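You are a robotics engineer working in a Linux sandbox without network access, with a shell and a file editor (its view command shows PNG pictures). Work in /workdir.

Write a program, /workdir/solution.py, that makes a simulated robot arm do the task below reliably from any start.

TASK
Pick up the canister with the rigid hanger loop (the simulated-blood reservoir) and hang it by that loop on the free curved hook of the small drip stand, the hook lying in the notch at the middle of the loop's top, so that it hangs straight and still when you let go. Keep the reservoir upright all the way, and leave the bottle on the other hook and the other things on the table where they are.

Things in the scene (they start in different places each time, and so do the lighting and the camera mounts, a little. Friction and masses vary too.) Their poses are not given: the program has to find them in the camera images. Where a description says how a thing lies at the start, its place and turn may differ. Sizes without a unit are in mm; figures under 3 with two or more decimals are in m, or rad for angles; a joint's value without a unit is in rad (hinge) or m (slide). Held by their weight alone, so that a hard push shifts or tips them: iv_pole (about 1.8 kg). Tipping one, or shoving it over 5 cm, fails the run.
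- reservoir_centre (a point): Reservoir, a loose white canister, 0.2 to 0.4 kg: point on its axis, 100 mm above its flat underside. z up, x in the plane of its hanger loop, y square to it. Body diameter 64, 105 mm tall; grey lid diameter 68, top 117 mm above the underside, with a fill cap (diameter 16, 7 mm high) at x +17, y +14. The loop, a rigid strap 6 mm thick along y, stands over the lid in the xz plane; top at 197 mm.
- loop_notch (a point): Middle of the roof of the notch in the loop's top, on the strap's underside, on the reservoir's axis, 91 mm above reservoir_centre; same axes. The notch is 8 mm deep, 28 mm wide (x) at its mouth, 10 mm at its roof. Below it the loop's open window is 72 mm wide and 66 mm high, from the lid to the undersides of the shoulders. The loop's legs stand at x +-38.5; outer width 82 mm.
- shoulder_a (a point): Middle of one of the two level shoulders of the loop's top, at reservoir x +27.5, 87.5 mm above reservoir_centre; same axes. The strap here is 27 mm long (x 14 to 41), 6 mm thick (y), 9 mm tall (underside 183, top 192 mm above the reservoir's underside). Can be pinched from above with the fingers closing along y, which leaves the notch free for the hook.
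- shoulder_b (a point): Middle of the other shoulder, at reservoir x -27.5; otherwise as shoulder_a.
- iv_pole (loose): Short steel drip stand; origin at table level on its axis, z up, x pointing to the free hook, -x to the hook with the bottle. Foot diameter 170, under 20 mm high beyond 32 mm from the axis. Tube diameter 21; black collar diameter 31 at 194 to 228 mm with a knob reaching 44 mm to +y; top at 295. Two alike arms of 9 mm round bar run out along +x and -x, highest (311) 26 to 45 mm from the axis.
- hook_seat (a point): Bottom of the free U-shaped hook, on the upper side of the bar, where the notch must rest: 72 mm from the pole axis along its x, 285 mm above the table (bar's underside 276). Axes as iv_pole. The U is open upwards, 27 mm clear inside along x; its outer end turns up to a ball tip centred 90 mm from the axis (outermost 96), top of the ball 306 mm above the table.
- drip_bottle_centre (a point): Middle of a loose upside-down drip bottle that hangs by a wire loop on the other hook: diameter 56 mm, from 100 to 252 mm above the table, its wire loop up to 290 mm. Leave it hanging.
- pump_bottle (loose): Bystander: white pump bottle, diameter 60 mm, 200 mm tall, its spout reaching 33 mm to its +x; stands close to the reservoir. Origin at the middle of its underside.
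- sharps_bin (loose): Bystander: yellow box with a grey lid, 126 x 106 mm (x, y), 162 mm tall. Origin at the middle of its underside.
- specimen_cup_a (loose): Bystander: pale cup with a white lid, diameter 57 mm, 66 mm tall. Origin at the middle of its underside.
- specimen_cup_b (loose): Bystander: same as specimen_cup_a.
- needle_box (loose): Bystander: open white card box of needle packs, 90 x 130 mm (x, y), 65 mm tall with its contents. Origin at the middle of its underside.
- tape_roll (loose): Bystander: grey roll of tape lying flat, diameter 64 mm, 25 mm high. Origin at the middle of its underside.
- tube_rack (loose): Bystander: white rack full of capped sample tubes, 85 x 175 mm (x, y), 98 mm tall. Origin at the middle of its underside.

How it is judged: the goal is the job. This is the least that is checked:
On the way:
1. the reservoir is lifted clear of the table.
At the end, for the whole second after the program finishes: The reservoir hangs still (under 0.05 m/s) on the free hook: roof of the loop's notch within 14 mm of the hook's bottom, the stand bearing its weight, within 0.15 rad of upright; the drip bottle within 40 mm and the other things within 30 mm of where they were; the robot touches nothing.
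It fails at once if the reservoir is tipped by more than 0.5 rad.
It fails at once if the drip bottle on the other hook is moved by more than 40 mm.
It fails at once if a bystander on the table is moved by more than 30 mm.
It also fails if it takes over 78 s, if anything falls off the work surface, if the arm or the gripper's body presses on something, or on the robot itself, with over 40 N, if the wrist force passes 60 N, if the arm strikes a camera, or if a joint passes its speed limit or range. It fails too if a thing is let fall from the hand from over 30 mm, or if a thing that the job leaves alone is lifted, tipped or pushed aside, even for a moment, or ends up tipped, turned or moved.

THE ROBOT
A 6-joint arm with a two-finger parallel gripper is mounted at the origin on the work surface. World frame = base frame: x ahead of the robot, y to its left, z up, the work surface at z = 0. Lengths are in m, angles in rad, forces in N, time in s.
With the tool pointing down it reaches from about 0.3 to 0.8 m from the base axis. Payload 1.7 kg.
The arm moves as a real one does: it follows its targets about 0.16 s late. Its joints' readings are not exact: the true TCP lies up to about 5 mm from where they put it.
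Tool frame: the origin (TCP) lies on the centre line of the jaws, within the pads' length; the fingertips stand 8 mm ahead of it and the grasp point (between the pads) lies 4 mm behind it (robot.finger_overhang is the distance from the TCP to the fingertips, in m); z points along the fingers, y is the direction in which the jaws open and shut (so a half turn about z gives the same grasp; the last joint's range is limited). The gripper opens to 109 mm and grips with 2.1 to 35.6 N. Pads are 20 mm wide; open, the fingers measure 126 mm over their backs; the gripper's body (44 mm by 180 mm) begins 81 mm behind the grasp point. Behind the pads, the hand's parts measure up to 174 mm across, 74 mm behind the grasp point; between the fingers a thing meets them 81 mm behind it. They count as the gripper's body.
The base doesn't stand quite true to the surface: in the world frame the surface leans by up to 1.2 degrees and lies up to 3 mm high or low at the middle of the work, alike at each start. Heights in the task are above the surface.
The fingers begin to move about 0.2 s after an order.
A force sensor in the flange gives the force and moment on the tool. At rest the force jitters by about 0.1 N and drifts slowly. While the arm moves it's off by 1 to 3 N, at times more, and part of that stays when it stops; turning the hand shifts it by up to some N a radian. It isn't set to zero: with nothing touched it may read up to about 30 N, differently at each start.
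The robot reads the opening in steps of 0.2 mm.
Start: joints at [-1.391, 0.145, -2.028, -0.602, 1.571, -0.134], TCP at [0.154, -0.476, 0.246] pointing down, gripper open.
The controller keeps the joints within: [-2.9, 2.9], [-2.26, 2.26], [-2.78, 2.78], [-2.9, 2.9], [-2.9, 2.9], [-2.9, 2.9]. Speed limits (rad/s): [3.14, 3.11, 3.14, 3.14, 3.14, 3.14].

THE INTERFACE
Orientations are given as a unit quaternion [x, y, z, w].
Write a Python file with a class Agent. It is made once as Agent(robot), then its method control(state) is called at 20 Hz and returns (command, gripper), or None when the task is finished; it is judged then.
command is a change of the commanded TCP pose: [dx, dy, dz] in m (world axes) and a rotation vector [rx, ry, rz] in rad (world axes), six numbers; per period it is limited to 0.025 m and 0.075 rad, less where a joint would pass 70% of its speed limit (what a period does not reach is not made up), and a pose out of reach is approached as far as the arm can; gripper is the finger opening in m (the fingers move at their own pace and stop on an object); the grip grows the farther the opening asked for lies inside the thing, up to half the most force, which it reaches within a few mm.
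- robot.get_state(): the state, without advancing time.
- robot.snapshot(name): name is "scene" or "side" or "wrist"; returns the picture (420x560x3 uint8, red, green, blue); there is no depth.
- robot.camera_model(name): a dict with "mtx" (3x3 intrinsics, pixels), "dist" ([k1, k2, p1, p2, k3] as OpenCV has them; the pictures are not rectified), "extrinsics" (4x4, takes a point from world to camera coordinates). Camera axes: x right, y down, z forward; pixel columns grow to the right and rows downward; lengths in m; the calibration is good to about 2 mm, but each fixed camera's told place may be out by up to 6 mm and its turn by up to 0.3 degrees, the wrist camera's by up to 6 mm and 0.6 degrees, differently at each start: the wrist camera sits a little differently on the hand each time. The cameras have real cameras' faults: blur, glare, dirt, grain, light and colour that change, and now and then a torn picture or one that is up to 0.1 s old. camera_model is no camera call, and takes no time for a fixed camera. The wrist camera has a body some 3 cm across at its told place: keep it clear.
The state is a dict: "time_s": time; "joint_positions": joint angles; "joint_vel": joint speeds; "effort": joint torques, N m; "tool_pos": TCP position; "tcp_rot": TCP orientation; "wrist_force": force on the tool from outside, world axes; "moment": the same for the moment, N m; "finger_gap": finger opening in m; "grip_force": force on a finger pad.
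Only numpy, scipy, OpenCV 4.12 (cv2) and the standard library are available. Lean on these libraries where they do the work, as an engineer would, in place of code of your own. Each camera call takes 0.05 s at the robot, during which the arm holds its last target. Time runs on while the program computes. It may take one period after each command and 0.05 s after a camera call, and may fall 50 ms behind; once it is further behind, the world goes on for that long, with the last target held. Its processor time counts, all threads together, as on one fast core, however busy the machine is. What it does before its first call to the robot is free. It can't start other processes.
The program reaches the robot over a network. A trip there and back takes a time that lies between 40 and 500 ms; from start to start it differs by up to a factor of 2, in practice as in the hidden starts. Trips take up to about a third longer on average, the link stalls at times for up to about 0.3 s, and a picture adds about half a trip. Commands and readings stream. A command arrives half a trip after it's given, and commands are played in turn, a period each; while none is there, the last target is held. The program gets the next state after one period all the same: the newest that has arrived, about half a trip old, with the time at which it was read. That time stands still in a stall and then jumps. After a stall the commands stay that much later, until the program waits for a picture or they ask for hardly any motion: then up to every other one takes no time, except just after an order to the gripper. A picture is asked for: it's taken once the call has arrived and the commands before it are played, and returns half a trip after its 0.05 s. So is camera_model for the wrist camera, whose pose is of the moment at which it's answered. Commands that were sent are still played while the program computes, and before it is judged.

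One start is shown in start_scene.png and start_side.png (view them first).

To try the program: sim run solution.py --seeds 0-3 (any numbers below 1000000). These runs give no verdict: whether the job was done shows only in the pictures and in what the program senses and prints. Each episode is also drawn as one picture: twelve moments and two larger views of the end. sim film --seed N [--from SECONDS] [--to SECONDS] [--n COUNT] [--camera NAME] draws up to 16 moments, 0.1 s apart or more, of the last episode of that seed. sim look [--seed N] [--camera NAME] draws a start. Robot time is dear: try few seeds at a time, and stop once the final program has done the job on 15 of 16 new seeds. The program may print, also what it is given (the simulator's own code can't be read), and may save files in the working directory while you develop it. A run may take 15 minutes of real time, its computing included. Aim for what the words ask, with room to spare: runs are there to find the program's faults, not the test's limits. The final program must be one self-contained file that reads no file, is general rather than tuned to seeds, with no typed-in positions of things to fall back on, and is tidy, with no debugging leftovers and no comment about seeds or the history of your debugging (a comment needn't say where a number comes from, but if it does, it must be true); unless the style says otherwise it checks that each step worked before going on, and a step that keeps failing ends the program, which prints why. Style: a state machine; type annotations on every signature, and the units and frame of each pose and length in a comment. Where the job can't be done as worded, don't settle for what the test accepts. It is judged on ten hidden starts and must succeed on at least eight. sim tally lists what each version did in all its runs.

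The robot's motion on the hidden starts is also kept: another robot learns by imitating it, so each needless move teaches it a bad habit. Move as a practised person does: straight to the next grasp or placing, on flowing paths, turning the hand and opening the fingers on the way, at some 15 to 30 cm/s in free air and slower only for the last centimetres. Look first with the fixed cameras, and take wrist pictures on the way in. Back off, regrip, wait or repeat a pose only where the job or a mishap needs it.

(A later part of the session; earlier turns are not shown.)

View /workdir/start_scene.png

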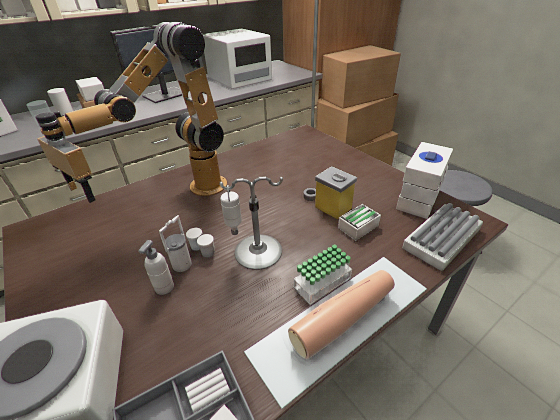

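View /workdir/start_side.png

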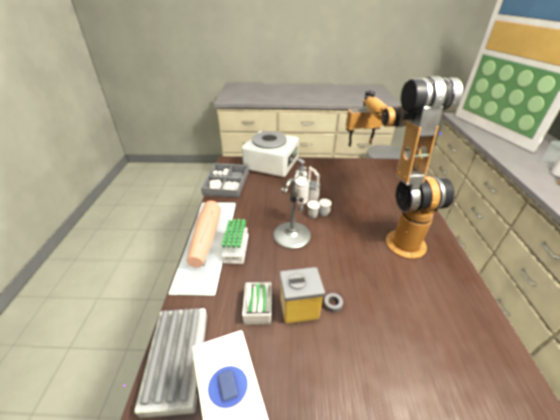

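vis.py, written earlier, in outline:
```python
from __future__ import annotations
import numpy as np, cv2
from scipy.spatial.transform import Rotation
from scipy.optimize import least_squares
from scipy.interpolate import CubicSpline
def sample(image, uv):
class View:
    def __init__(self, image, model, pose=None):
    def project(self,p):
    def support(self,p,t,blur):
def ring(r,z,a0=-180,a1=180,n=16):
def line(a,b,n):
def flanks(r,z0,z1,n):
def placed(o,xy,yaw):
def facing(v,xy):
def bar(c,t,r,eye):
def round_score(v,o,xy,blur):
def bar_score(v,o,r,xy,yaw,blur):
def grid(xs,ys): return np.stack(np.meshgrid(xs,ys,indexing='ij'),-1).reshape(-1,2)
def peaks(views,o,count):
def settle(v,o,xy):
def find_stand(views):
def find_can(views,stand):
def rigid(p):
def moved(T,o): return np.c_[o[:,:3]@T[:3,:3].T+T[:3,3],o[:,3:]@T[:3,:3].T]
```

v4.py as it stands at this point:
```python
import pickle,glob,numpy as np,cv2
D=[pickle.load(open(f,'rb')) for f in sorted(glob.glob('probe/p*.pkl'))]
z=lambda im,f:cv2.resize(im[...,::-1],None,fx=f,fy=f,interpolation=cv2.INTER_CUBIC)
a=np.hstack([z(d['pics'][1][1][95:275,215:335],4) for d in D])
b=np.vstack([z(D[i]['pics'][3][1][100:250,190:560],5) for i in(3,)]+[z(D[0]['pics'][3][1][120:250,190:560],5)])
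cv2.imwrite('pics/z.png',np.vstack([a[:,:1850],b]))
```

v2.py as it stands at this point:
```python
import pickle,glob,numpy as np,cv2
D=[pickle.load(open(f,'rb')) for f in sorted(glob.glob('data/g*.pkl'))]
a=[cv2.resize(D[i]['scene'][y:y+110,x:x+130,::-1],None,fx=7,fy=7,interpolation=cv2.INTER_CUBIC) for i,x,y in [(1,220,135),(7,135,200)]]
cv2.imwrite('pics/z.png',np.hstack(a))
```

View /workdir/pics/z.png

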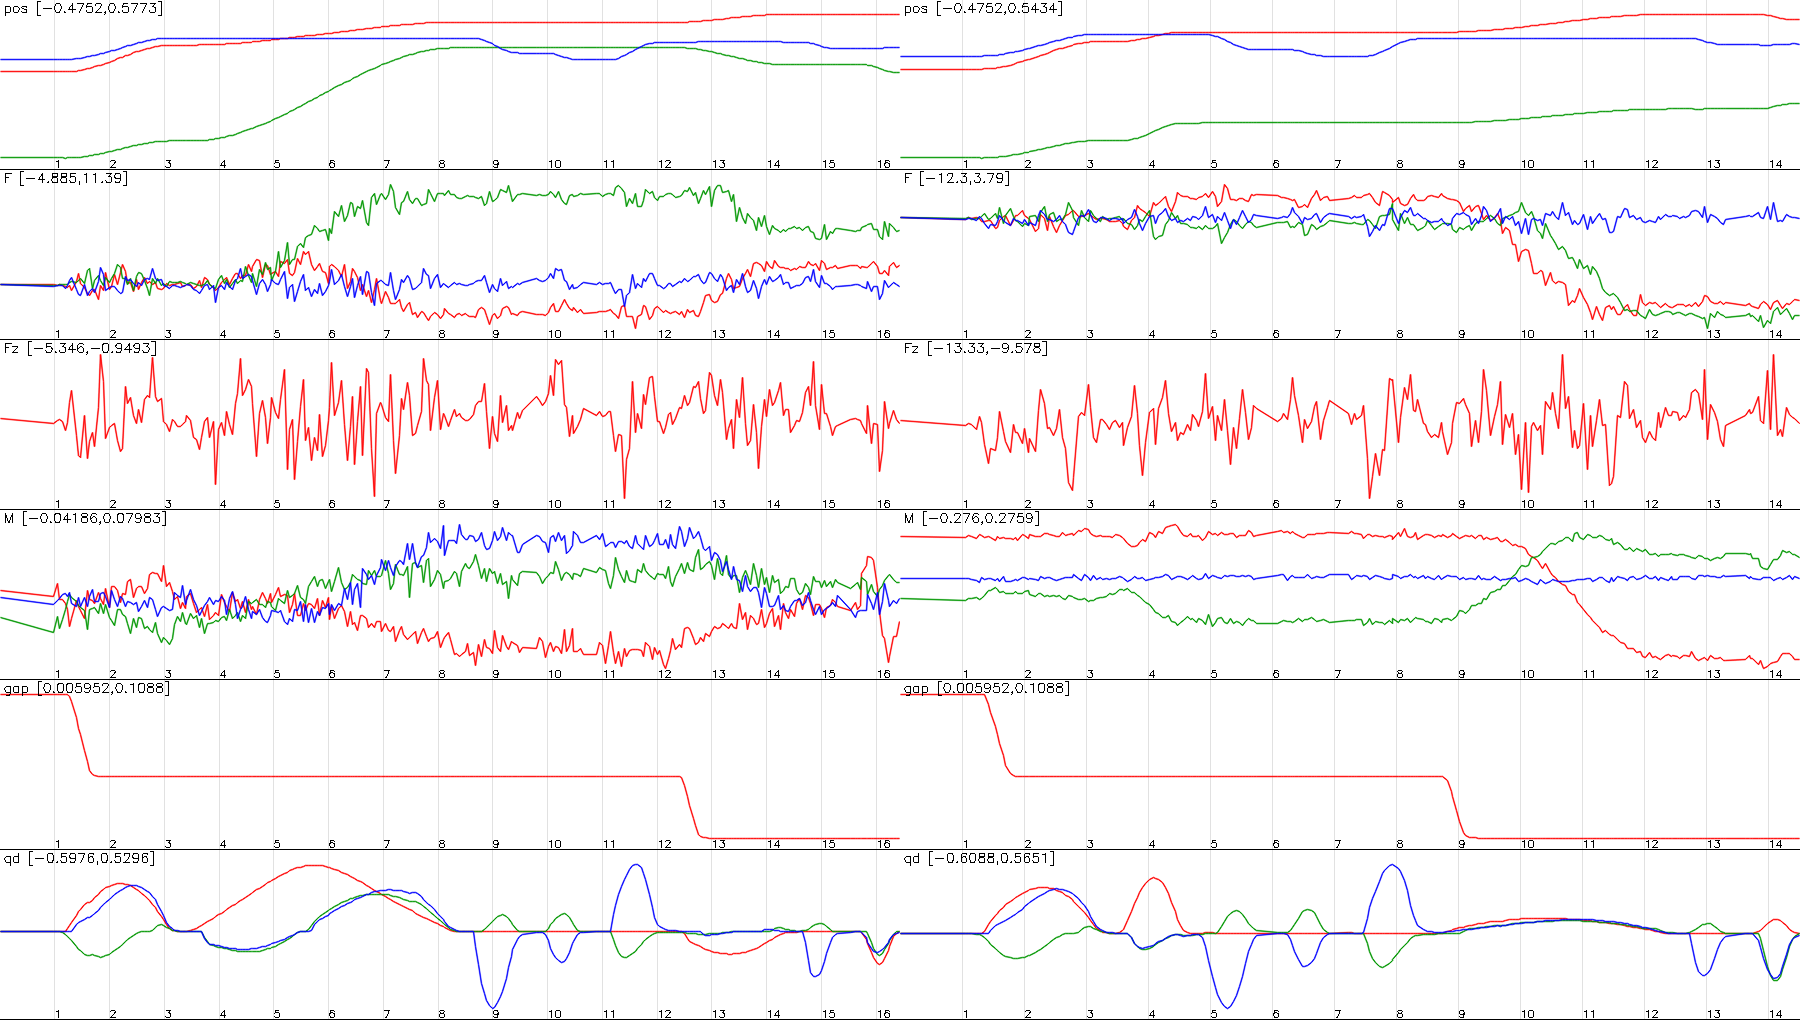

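```bash
cd /workdir; cat > fine.py <<'E'
from vis import *
def path(pts,step,trim=.08):
    pts=np.array(pts,float);o=[]
    for a,b in zip(pts,pts[1:]): o.append(line(a+trim*(b-a),b-trim*(b-a),max(2,round(np.linalg.norm(b-a)/step))))
    return np.vstack(o)
def fingers(gap):
    o=[]
    for c in [[(10,3.1,8),(10,8.3,8),(10,8.6,-21),(10,14.4,-42.1),(10,12.9,-59.3)],[(10.3,0,8.2),(-10.3,0,8.2),(-10.3,0,-21.6)],[(-10.3,2.6,-21.6),(10.3,2.6,-21.6)]]:
        for k in(1,-1): o.append(path((np.array(c)/1000+(0,gap/2,0))*(1,k,1),.0025))
    return np.vstack(o)
def can_outline(eye,held=False):
    o=[ring(.0338,.116,a,a+130,22) for a in(25,205)]
    for s in(1,-1):
        z=.183 if eye[1]*s>.003 else .192
        for k in((1,) if held else (1,-1)): o.append(line((k*.015,s*.003,z),(k*.036,s*.003,z),9))
        o.append(line((-.005,s*.003,z+.005),(.005,s*.003,z+.005),4))
    for k in((1,) if held else (1,-1)): o.append(line((k*.041,-.0018,.192),(k*.041,.0018,.192),6))
    return np.vstack(o)
a=np.radians(np.linspace(180,360,7))
ARMP=np.vstack([[(.012,.3005),(.026,.3065),(.045,.3065)],np.c_[.072+.018*np.cos(a),.2985+.018*np.sin(a)]])
def stand_outline(eye):
    o=[ring(.085,.003,n=48)]
    for k in(1,-1):
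        c=path(np.c_[k*ARMP[:,0],0*ARMP[:,0],ARMP[:,1]][:9 if k>0 else 3],.003)
        o.append(np.hstack(bar(c[:,:3],c[:,3:],.0045,eye)))
    c=line((0,0,.06),(0,0,.18),10); o.append(np.hstack(bar(c[:,:3],c[:,3:],.0105,eye)))
    b=np.array([.09,0,.3]); w=(eye-b)/np.linalg.norm(eye-b); u=np.array([1.,0,0]); u-=w*(u@w); u/=np.linalg.norm(u)
    T=np.eye(4);T[:3]=np.c_[u,np.cross(w,u),w,b]; o.append(moved(T,ring(.006,0,-120,120,14)))
    return np.vstack(o)
def eye_in(T,v): return (np.linalg.inv(T)@v.pose)[:3,3]
def about(T,c,p):
    D=rigid(p);D[:3,3]+=c-D[:3,:3]@c;return T@D
def refine(views,outline,T0,centre,sigma,start=None,reaches=(5,3,2,2)):
    p=np.zeros(6) if start is None else start; c=np.array(centre); sigma=np.array(sigma)
    for reach in reaches:
        T=about(T0,c,p);M=[]
        for v in views:
            o=outline(eye_in(T,v)); M.append((v,o[:,:3],*edges(v,moved(T,o),reach)))
        def res(x):
            T=about(T0,c,x*sigma)
            return np.concatenate([((v.project(o@T[:3,:3].T+T[:3,3])-q)*n).sum(1)*w/(.3*reach) for v,o,q,n,w in M]+[x*.5])
        r=least_squares(res,p/sigma,loss='cauchy',max_nfev=8);p=r.x*sigma
    w=np.concatenate([m[4] for m in M]); f=r.fun[:-6]
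    return about(T0,c,p),np.mean((w>.3)&(np.abs(f)<1.6*w)),np.sqrt(np.diag(np.linalg.inv(r.jac.T@r.jac)))*sigma*.6
def search(v,o,T0,c,axes,blur):
    g=np.stack(np.meshgrid(*axes,indexing='ij'),-1).reshape(-1,6)
    R=(T0[:3,:3]@Rotation.from_rotvec(g[:,3:]).as_matrix()).astype(np.float32).transpose(0,2,1)
    o=o.astype(np.float32); P=(o[:,:3]-np.float32(c))@R+((g[:,:3]+c)@T0[:3,:3].T+T0[:3,3]).astype(np.float32)[:,None]
    s=v.support(P,o[:,3:]@R,blur).mean(1); return g[s.argmax()],s.max()
def span(h,step): n=round(h/step); return np.arange(-n,n+1)*step
def toolT(st):
    T=np.eye(4);T[:3,:3]=Rotation.from_quat(st['tcp_rot']).as_matrix();T[:3,3]=st['tool_pos'];return T
def handeye(d):
    X=np.linalg.inv(toolT(d['state']))@np.linalg.inv(d['wrist_m']['extrinsics'])
    v=View(d['wrist'],d['wrist_m'],X);o=fingers(d['state']['finger_gap']);c=X[:3,3]
    p,_=search(v,o[::2],np.eye(4),c,[span(.008,.001)]*2+[span(.006,.003)]+[[0]]*3,1.)
    T,q,_=refine([v],lambda e:o,np.eye(4),c,[.004]*3+[.004]*3,p,(3,2,2))
    return np.linalg.inv(T)@X,q
def draw(v,os_,f=2):
    im=cv2.resize(v.image[...,::-1],None,fx=f,fy=f,interpolation=cv2.INTER_CUBIC)
    for o in os_:
        for u in v.project(o[:,:3]): cv2.circle(im,tuple((u*f+(f-1)/2).round().astype(int).tolist()),1,(0,0,255),-1)
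    return im
E
cat > t2.py <<'E'
import pickle,glob,time
from fine import *
np.set_printoptions(precision=1,suppress=True,linewidth=170)
rows=[]
for f in sorted(glob.glob('probe/p*.pkl')):
    d=pickle.load(open(f,'rb')); X,q=handeye(d); print(f,q,X[:3,3]*1000)
    V=[View(im,d['wrist_m'],toolT(st)@X) for _,im,st in d['pics']]; row=[]
    for v,key,fn,c in zip(V,'CCSS',[can_outline]*2+[stand_outline]*2,[(0,0,.19)]*2+[(.072,0,.285)]*2):
        t=time.process_time()
        T0=rigid(np.r_[d[key][1],0,0,0,d[key][2]]); c=np.array(c); o=fn(eye_in(T0,v))[::2]
        p,s=search(v,o,T0,c,[span(.02,.002)]*2+[span(.008,.008),[0],[0],span(.18,.06)],2.)
        T,q,sd=refine([v],fn,T0,c,[.02,.02,.008,.02,.02,.2],p)
        print(key,'%.2f %.2f %.2fs'%(s,q,time.process_time()-t),p*1000,(T@np.r_[c,1])[:3]*1000,'up',T[:2,2]*1000,'yaw %.1f'%np.degrees(np.arctan2(T[1,0],T[0,0])),'sd',sd*1000)
        im=draw(v,[moved(T,fn(eye_in(T,v)))]); row.append(im[160:560,400:700] if key=='C' else im[140:540,420:1120] if T[:2,0]@v.pose[:2,0]<0 else im[140:540,:700])
    rows.append(np.hstack(row))
cv2.imwrite('pics/z.png',np.vstack(rows))
E
OPENBLAS_NUM_THREADS=1 python3 t2.py
```

View /workdir/pics/z.png

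```text
probe/p3010.pkl 0.896551724137931 [  71.2    7.5 -153.5]
C 0.59 0.97 0.10s [ 2.  0.  8.  0.  0. 60.] [528.3 357.9 196.2] up [ 8.8 -0.1] yaw 72.8 sd [0.1 0.1 0.6 1.2 2.2 2.5]
C 0.58 0.94 0.09s [ 2.  0.  8.  0.  0. 60.] [528.2 358.5 196.4] up [ 7.1 -1. ] yaw 72.8 sd [0.1 0.1 0.4 1.1 1.9 2. ]
S 0.39 0.49 0.17s [-4.  4. -8.  0.  0.  0.] [598.3 145.9 281.9] up [ 7.7 -8.1] yaw 87.9 sd [0.2 0.1 0.5 0.8 0.7 2.2]
S 0.42 0.57 0.13s [ 0.  6. -8.  0.  0. 60.] [597.1 150.1 278.2] up [12.9  2.5] yaw 89.3 sd [0.2 0.1 0.6 0.7 0.8 1. ]
probe/p3011.pkl 0.8706896551724138 [  72.4    1.2 -152.3]
C 0.50 0.72 0.09s [  8.  14.   0.   0.   0. -60.] [ 429.8 -263.7  187.1] up [ 25.5 -30. ] yaw -94.3 sd [0.1 0.1 0.6 1.2 2.5 2.7]
C 0.50 0.71 0.09s [  8.  14.   0.   0.   0. -60.] [ 429.8 -263.6  187.1] up [ 23.2 -31.1] yaw -94.0 sd [0.1 0.1 0.5 1.2 1.9 3. ]
S 0.38 0.49 0.14s [ 6. -6. -8.  0.  0.  0.] [522.3 -78.8 280.9] up [  8.1 -11.5] yaw -40.7 sd [0.1 0.2 0.6 0.9 0.6 2.1]
S 0.44 0.54 0.12s [ 8. -4.  0.  0.  0.  0.] [523.7 -79.5 280.9] up [13.8 -8.9] yaw -42.0 sd [0.1 0.1 0.6 0.7 0.7 1. ]
probe/p3012.pkl 0.896551724137931 [  73.3    2.5 -155.5]
C 0.55 0.71 0.09s [-6.  0.  0.  0.  0.  0.] [ 440.7 -262.7  185.2] up [39.  19.6] yaw 45.1 sd [0.1 0.1 0.6 1.4 2.2 3.4]
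C 0.47 0.72 0.09s [-6.  0.  0.  0.  0.  0.] [ 441.3 -262.6  185.1] up [44.6 16.8] yaw 44.3 sd [0.1 0.1 0.5 1.4 2.  3.1]
S 0.38 0.51 0.13s [ -6. -10.  -8.   0.   0. -60.] [480.1 149.7 282.6] up [16.  7.] yaw 15.8 sd [0.1 0.1 0.5 0.6 0.5 1.7]
S 0.42 0.68 0.13s [ -4. -10.  -8.   0.   0. -60.] [479.  149.2 283.7] up [12.4 -7.9] yaw 18.3 sd [0.1 0.1 0.5 0.6 0.7 0.9]
probe/p3015.pkl 0.9224137931034483 [  68.5    3.2 -151.9]
C 0.58 0.72 0.09s [  4.   0.   8.   0.   0. -60.] [390.2 369.  196.9] up [  9.2 -14.4] yaw -61.8 sd [0.1 0.1 0.6 1.3 2.1 3.1]
C 0.58 0.74 0.09s [  4.   0.   8.   0.   0. -60.] [390.3 369.3 198. ] up [ 10.4 -10.7] yaw -62.1 sd [0.1 0.1 0.4 1.3 2.  2.6]
S 0.41 0.47 0.14s [-4.  4. -8.  0.  0.  0.] [470.2  93.2 282.2] up [-0.7 -6.7] yaw 58.4 sd [0.2 0.2 0.6 0.7 0.8 2.2]
S 0.49 0.48 0.14s [ 0.  4. -8.  0.  0.  0.] [470.6  96.2 281.1] up [ 7.6 -4.4] yaw 59.8 sd [0.2 0.2 0.7 0.7 1.  1.7]
```

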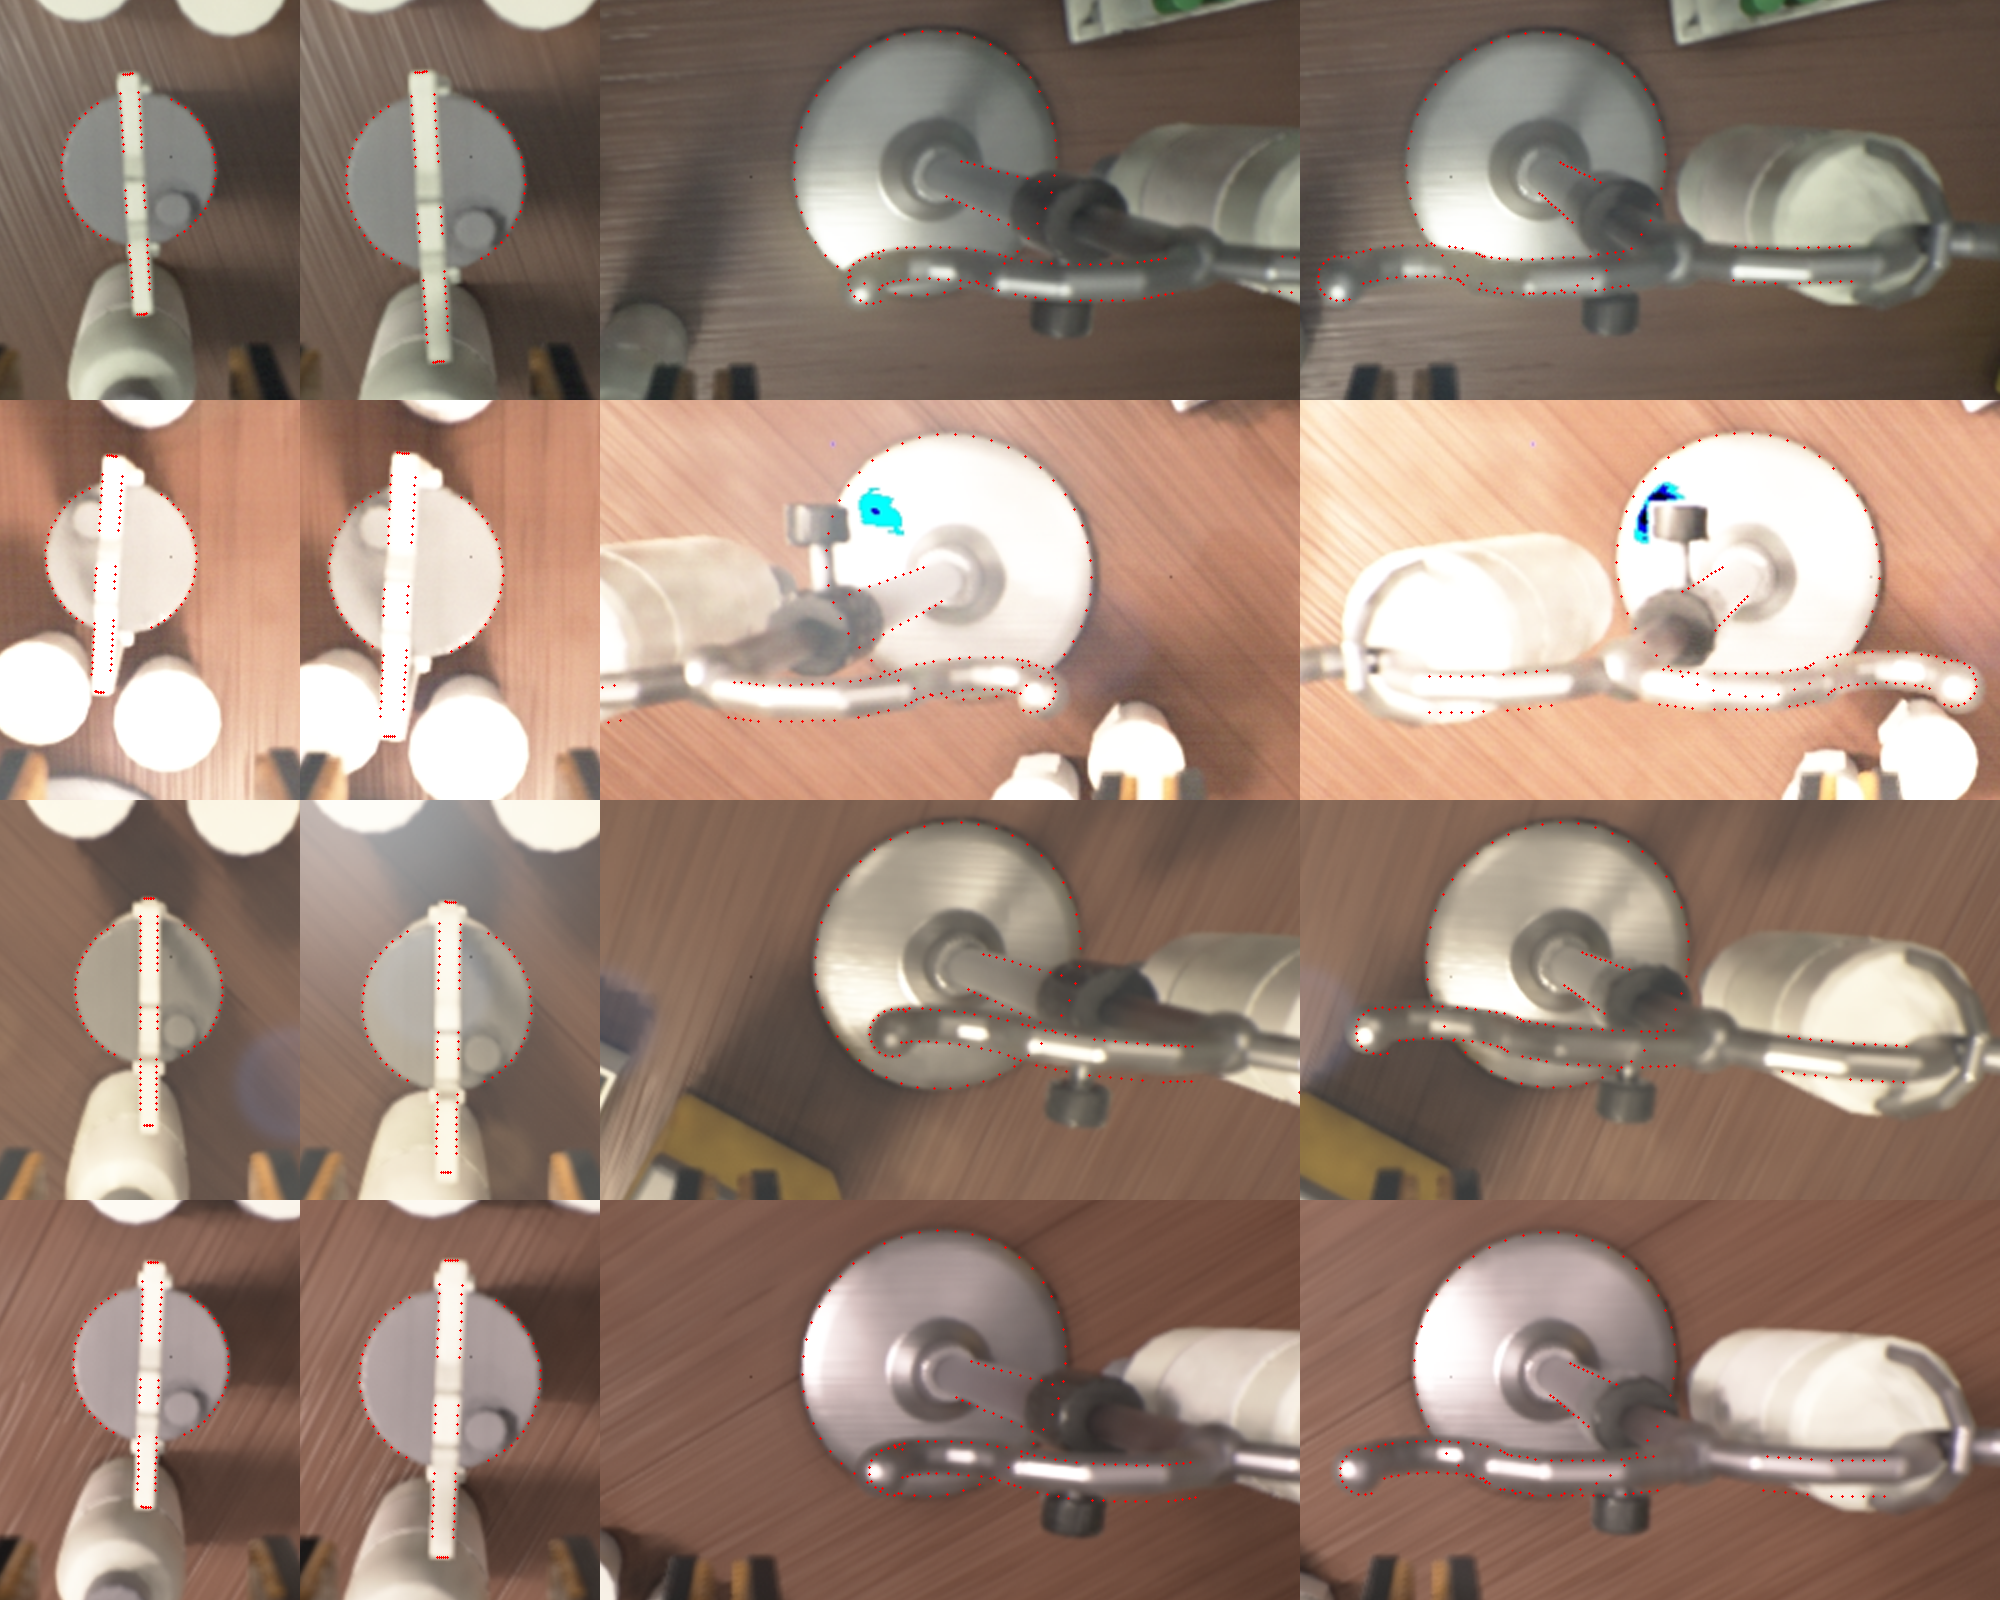

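```bash
cd /workdir; cat > ba.py <<'E'
import pickle,glob,time
from fine import *
np.set_printoptions(precision=1,suppress=True,linewidth=170)
def ba(groups,model,s0,ssig,c,sig,reaches):
    s=s0.copy(); P=np.array([g[2] for g in groups]); n=len(s)
    for reach in reaches:
        M=[]
        for (V,T0,_),p in zip(groups,P):
            T=about(T0,c,p); M.append([(v,eye_in(T,v),*edges(v,moved(T,model(s,eye_in(T,v))),reach)) for v in V])
        def res(x):
            out=[x[:n]]; s=s0+x[:n]*ssig
            for (V,T0,_),p,m in zip(groups,x[n:].reshape(-1,6),M):
                T=about(T0,c,p*sig); out.append(p*.5)
                for v,e,q,nn,w in m: out.append(((v.project(moved(T,model(s,e))[:,:3])-q)*nn).sum(1)*w/(.3*reach))
            return np.concatenate(out)
        r=least_squares(res,np.r_[(s-s0)/ssig,(P/sig).ravel()],loss='cauchy',max_nfev=10);s=s0+r.x[:n]*ssig;P=r.x[n:].reshape(-1,6)*sig
        print(reach,np.median(np.abs(r.fun))*.3*reach,np.round(s,2).tolist())
    Ts=[about(g[1],c,p) for g,p in zip(groups,P)]
    for T in Ts: print((T@np.r_[c,1])[:3]*1000,'up',T[:2,2]*1000,'yaw %.1f'%np.degrees(np.arctan2(T[1,0],T[0,0])))
    return s,Ts
def canm(s,eye):
    r,zl,hw,hl,ze=s/1000
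    o=[ring(r,zl,a,a+130,22) for a in(25,205)]
    for sg in(1,-1):
        z=.185 if eye[1]*sg>.003 else .190
        for k in(1,-1): o.append(line((k*.015,sg*hw,z),(k*.036,sg*hw,z),9))
        o.append(line((-.005,sg*hw,z+.005),(.005,sg*hw,z+.005),4))
    for k in(1,-1): o.append(line((k*hl,-.0018,ze),(k*hl,.0018,ze),6))
    return np.vstack(o)
def standm(s,eye):
    s=s/1000;R,rb,rball,bx,bz=s[:5]; A=s[5:21].reshape(-1,2); kx,ky0,ky1,kz,rt=s[21:26]
    o=[ring(R,.003,n=48)]
    for k in(1,-1):
        pts=np.c_[k*A[:,0],0*A[:,0],A[:,1]][:9 if k>0 else 3]
        c=np.vstack([line(a,b,n) for a,b,n in zip(pts,pts[1:],[5,6,3,3,3,3,3])])
        o.append(np.hstack(bar(c[:,:3],c[:,3:],rb,eye)))
    c=line((0,0,.06),(0,0,.16),8); o.append(np.hstack(bar(c[:,:3],c[:,3:],rt,eye)))
    c=line((0,.036,kz),(0,.042,kz),5); o.append(np.hstack(bar(c[:,:3],c[:,3:],kx,eye)))
    b=np.array([bx,0,bz]); w=(eye-b)/np.linalg.norm(eye-b); u=np.array([1.,0,0]); u-=w*(u@w); u/=np.linalg.norm(u)
    T=np.eye(4);T[:3]=np.c_[u,np.cross(w,u),w,b]; o.append(moved(T,ring(rball,0,-120,120,14)))
    return np.vstack(o)
if __name__=='__main__':
  GC=[];GS=[]
  for f in sorted(glob.glob('probe/p*.pkl')):
    d=pickle.load(open(f,'rb')); X,q=handeye(d)
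    V=[View(im if t[0]=='c' else cv2.morphologyEx(cv2.GaussianBlur(im,(0,0),1.),cv2.MORPH_OPEN,cv2.getStructuringElement(cv2.MORPH_ELLIPSE,(13,13))),d['wrist_m'],toolT(st)@X) for t,im,st in d['pics']]
    for G,vs,key,fn,c in [(GC,V[:2],'C',can_outline,(0,0,.19)),(GS,V[2:],'S',stand_outline,(.072,0,.285))]:
        T0=rigid(np.r_[d[key][1],0,0,0,d[key][2]]); c=np.array(c); v=vs[1]
        p,s=search(v,fn(eye_in(T0,v))[::2],T0,c,[span(.02,.002)]*2+[span(.008,.004),[0],[0],span(.18,.03)],2.)
        G.append((vs,T0,p))
  sig=np.array([.02,.02,.008,.02,.02,.2])
  s,Ts=ba(GC,canm,np.array([33.8,116,3.3,42,191.]),np.array([1,1,1,2,.5]),np.array([0,0,.19]),sig,(5,4,3,2,2))
  s0=np.r_[85,4.5,6,90,300,ARMP[:8].ravel()*1000,9,36,44,211,10.5]
  s,Ts=ba(GS,standm,s0,np.r_[1,.5,.5,.3,.3,[2]*16,2,1,1,2,1],np.array([.072,0,.285]),sig,(7,6,5,4,3,3))
  cv2.imwrite('pics/z.png',np.vstack([np.hstack([(lambda im:im[210:780,630:1680] if T[:2,0]@v.pose[:2,0]<0 else im[210:780,:1050])(draw(v,[moved(T,standm(s,eye_in(T,v)))],3)) for v in g[0]])[:500] for g,T in zip(GS,Ts)]))
E
OPENBLAS_NUM_THREADS=1 python3 ba.py
```

View /workdir/pics/z.png

```text
5 0.22217585393422012 [33.68, 116.02, 3.61, 42.06, 191.0]
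4 0.23781164842394287 [33.68, 116.06, 3.59, 42.04, 190.98]
3 0.22658299572230178 [33.65, 116.09, 3.58, 41.97, 190.98]
2 0.21196898464321445 [33.58, 116.14, 3.55, 41.86, 190.98]
2 0.20812480685083087 [33.64, 116.14, 3.57, 41.95, 190.98]
[528.1 357.6 194.6] up [ 7.7 -7.1] yaw 73.0
[ 429.4 -262.7  187.5] up [ 19. -19.] yaw -94.2
[ 440.2 -263.5  188.1] up [26.9  3.2] yaw 45.0
[390.  369.8 196.3] up [ 6.  -4.9] yaw -62.7
7 0.6274752929734874 [83.7, 4.61, 6.05, 89.99, 299.96, 11.64, 301.02, 25.97, 307.26, 45.39, 305.59, 54.24, 299.09, 56.99, 290.32, 63.58, 283.64, 72.3, 279.86, 81.06, 282.65, 9.67, 36.0, 44.0, 209.85, 11.9]
6 0.4647557348447353 [84.05, 4.64, 6.27, 89.93, 299.89, 11.66, 301.33, 25.81, 307.57, 45.25, 305.9, 54.65, 299.16, 57.75, 290.41, 63.65, 284.05, 72.13, 280.39, 80.96, 283.02, 10.35, 36.0, 44.0, 210.76, 11.8]
5 0.39945169870714825 [84.07, 4.69, 6.28, 89.94, 299.87, 11.73, 301.11, 25.95, 307.28, 45.12, 305.65, 54.58, 299.25, 57.96, 290.33, 63.65, 284.4, 72.19, 280.34, 80.94, 283.11, 10.34, 36.0, 44.0, 210.61, 11.75]
4 0.3458839071969462 [84.07, 4.72, 6.29, 89.96, 299.9, 11.81, 300.91, 25.97, 306.64, 45.2, 305.13, 54.2, 299.15, 58.08, 290.0, 63.78, 284.07, 72.03, 280.25, 80.97, 282.99, 10.34, 36.0, 44.0, 210.47, 11.72]
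3 0.27744098398225553 [84.02, 4.76, 6.25, 89.99, 299.93, 12.09, 300.19, 26.02, 305.68, 44.81, 304.77, 53.83, 299.13, 58.21, 289.75, 63.79, 283.82, 71.89, 280.06, 81.01, 282.89, 10.35, 36.0, 44.0, 210.53, 11.67]
3 0.27955039043678087 [84.0, 4.78, 6.25, 89.98, 299.93, 12.1, 300.22, 26.19, 305.61, 44.92, 304.88, 53.79, 299.05, 58.27, 289.63, 63.73, 284.09, 71.78, 280.38, 80.99, 282.95, 10.34, 36.0, 44.0, 210.46, 11.7]
[598.3 148.7 286.4] up [14.8 -3.9] yaw 89.2
[524.8 -80.5 283.9] up [19.3 -8.8] yaw -43.1
[481.  148.6 287.7] up [16.5 -7.7] yaw 17.8
[473.1  95.4 287. ] up [15.  -9.8] yaw 60.5
```

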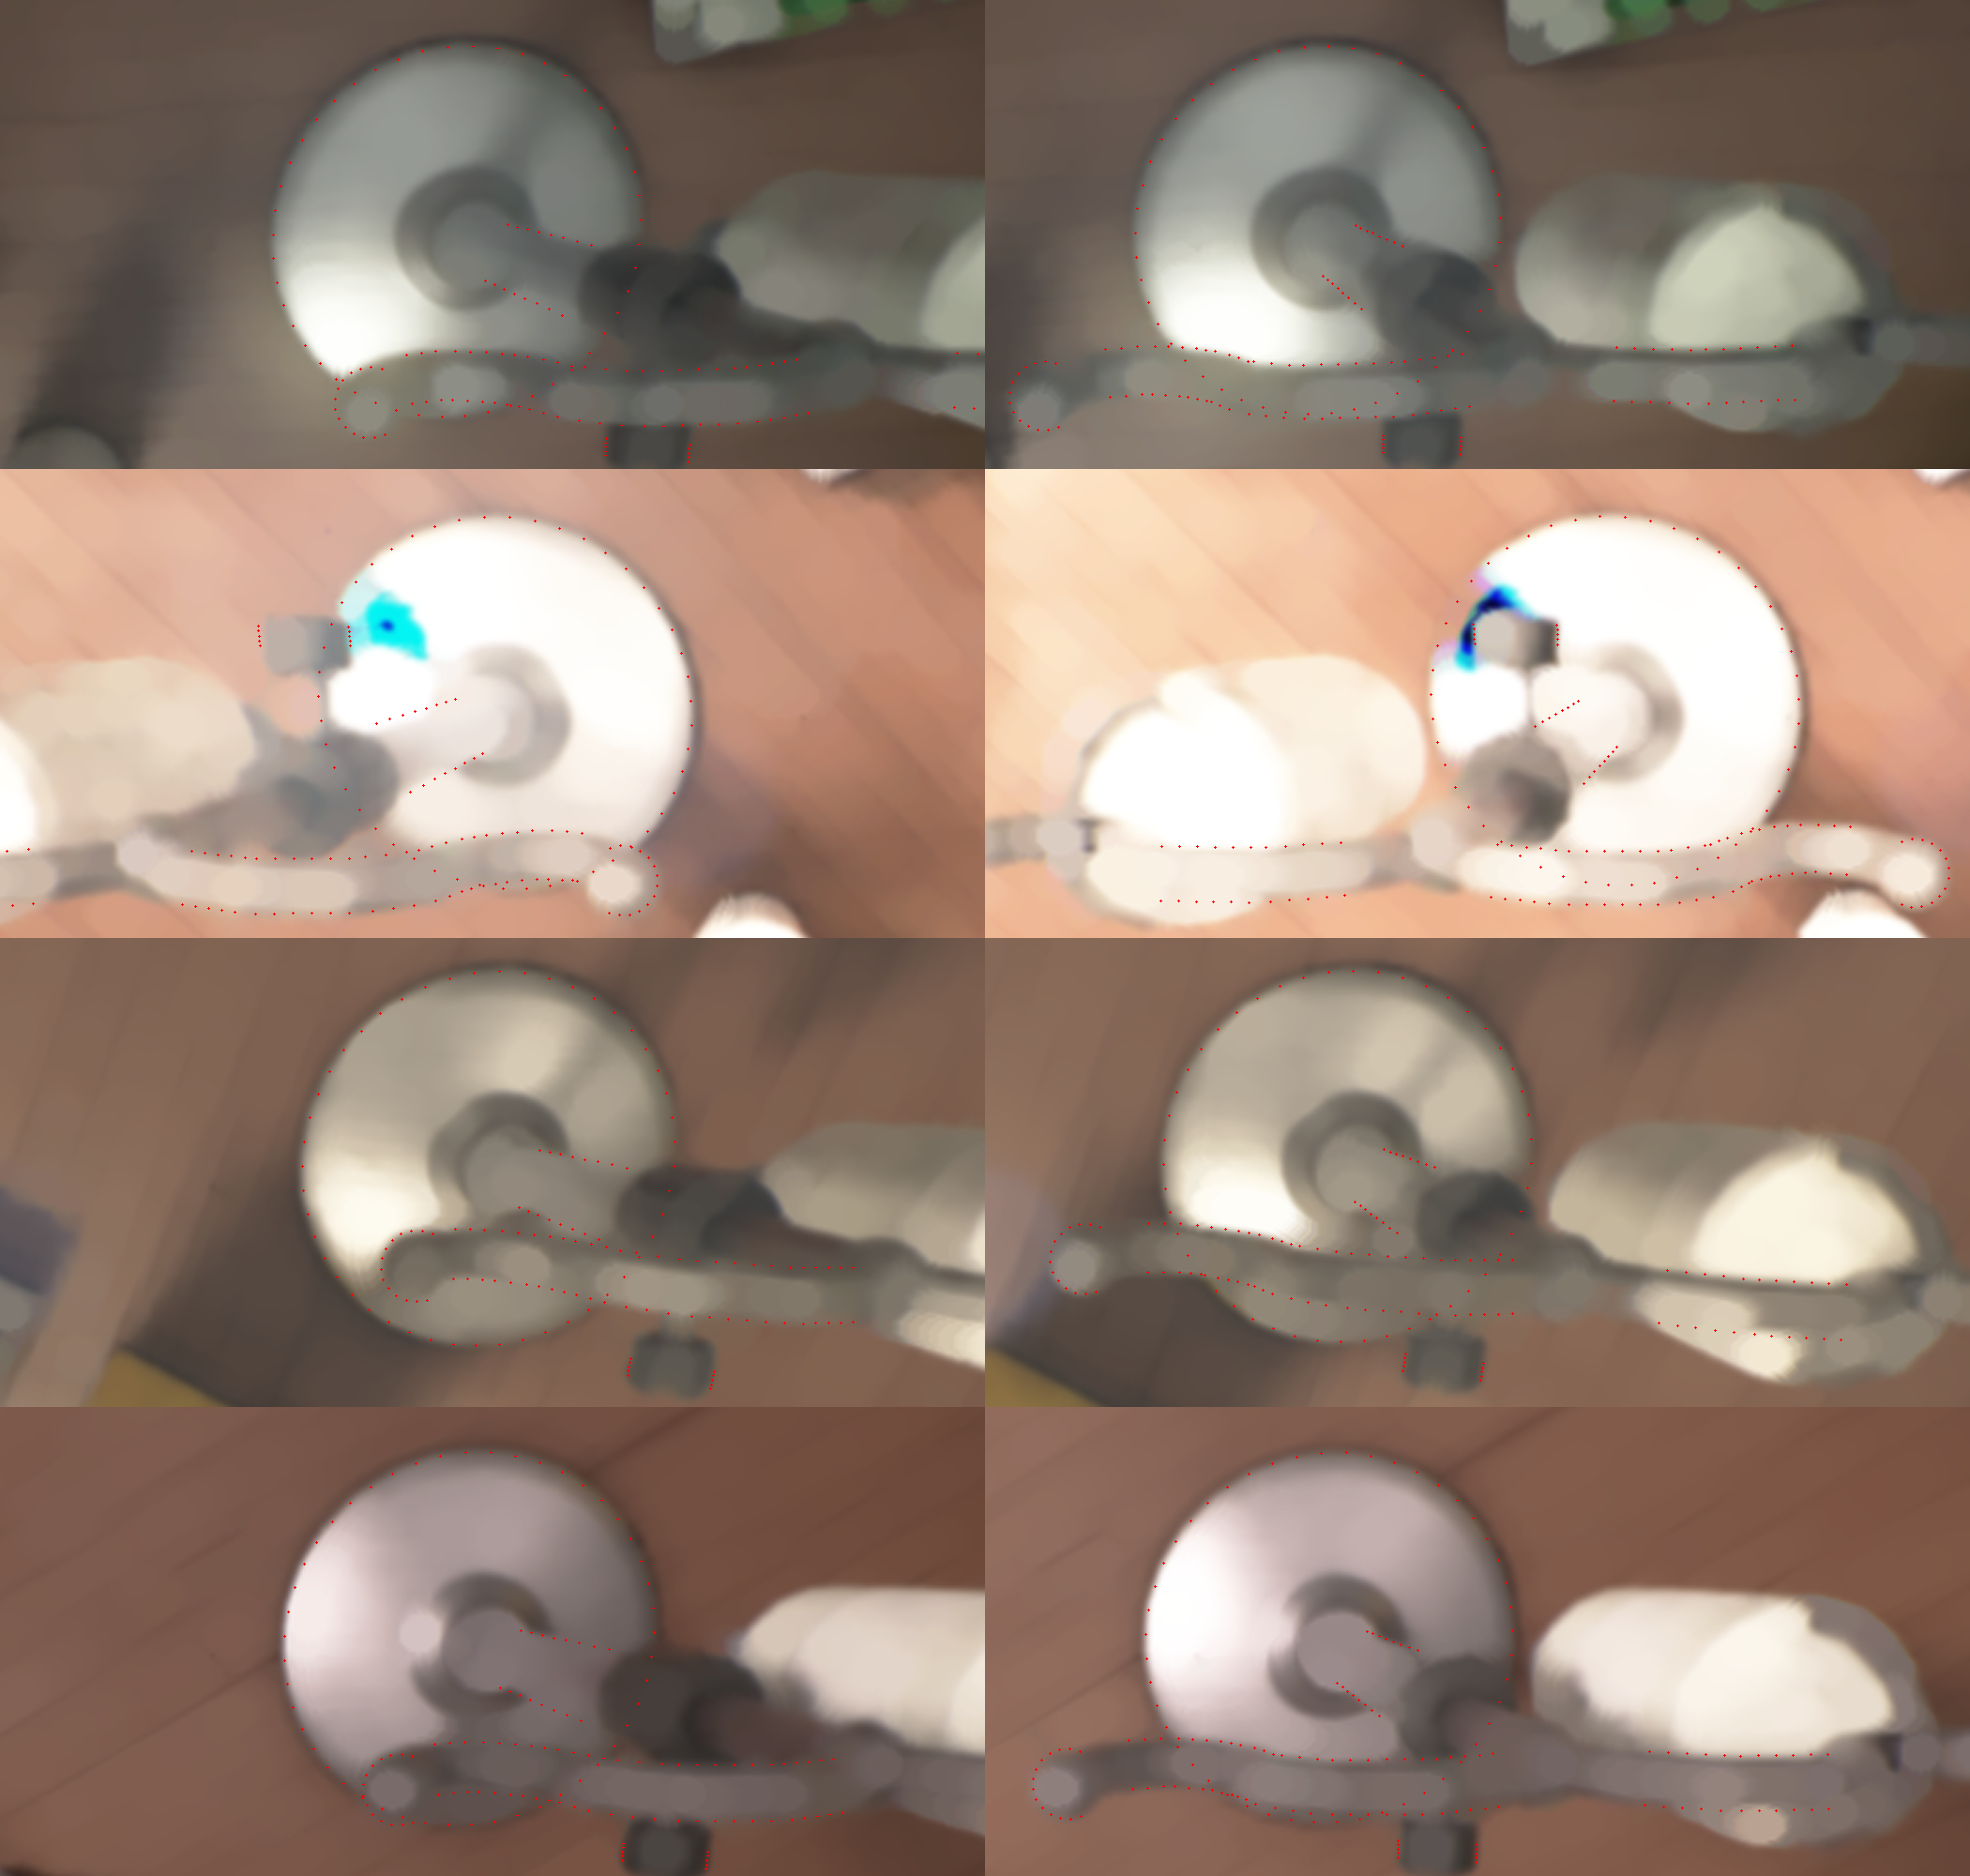

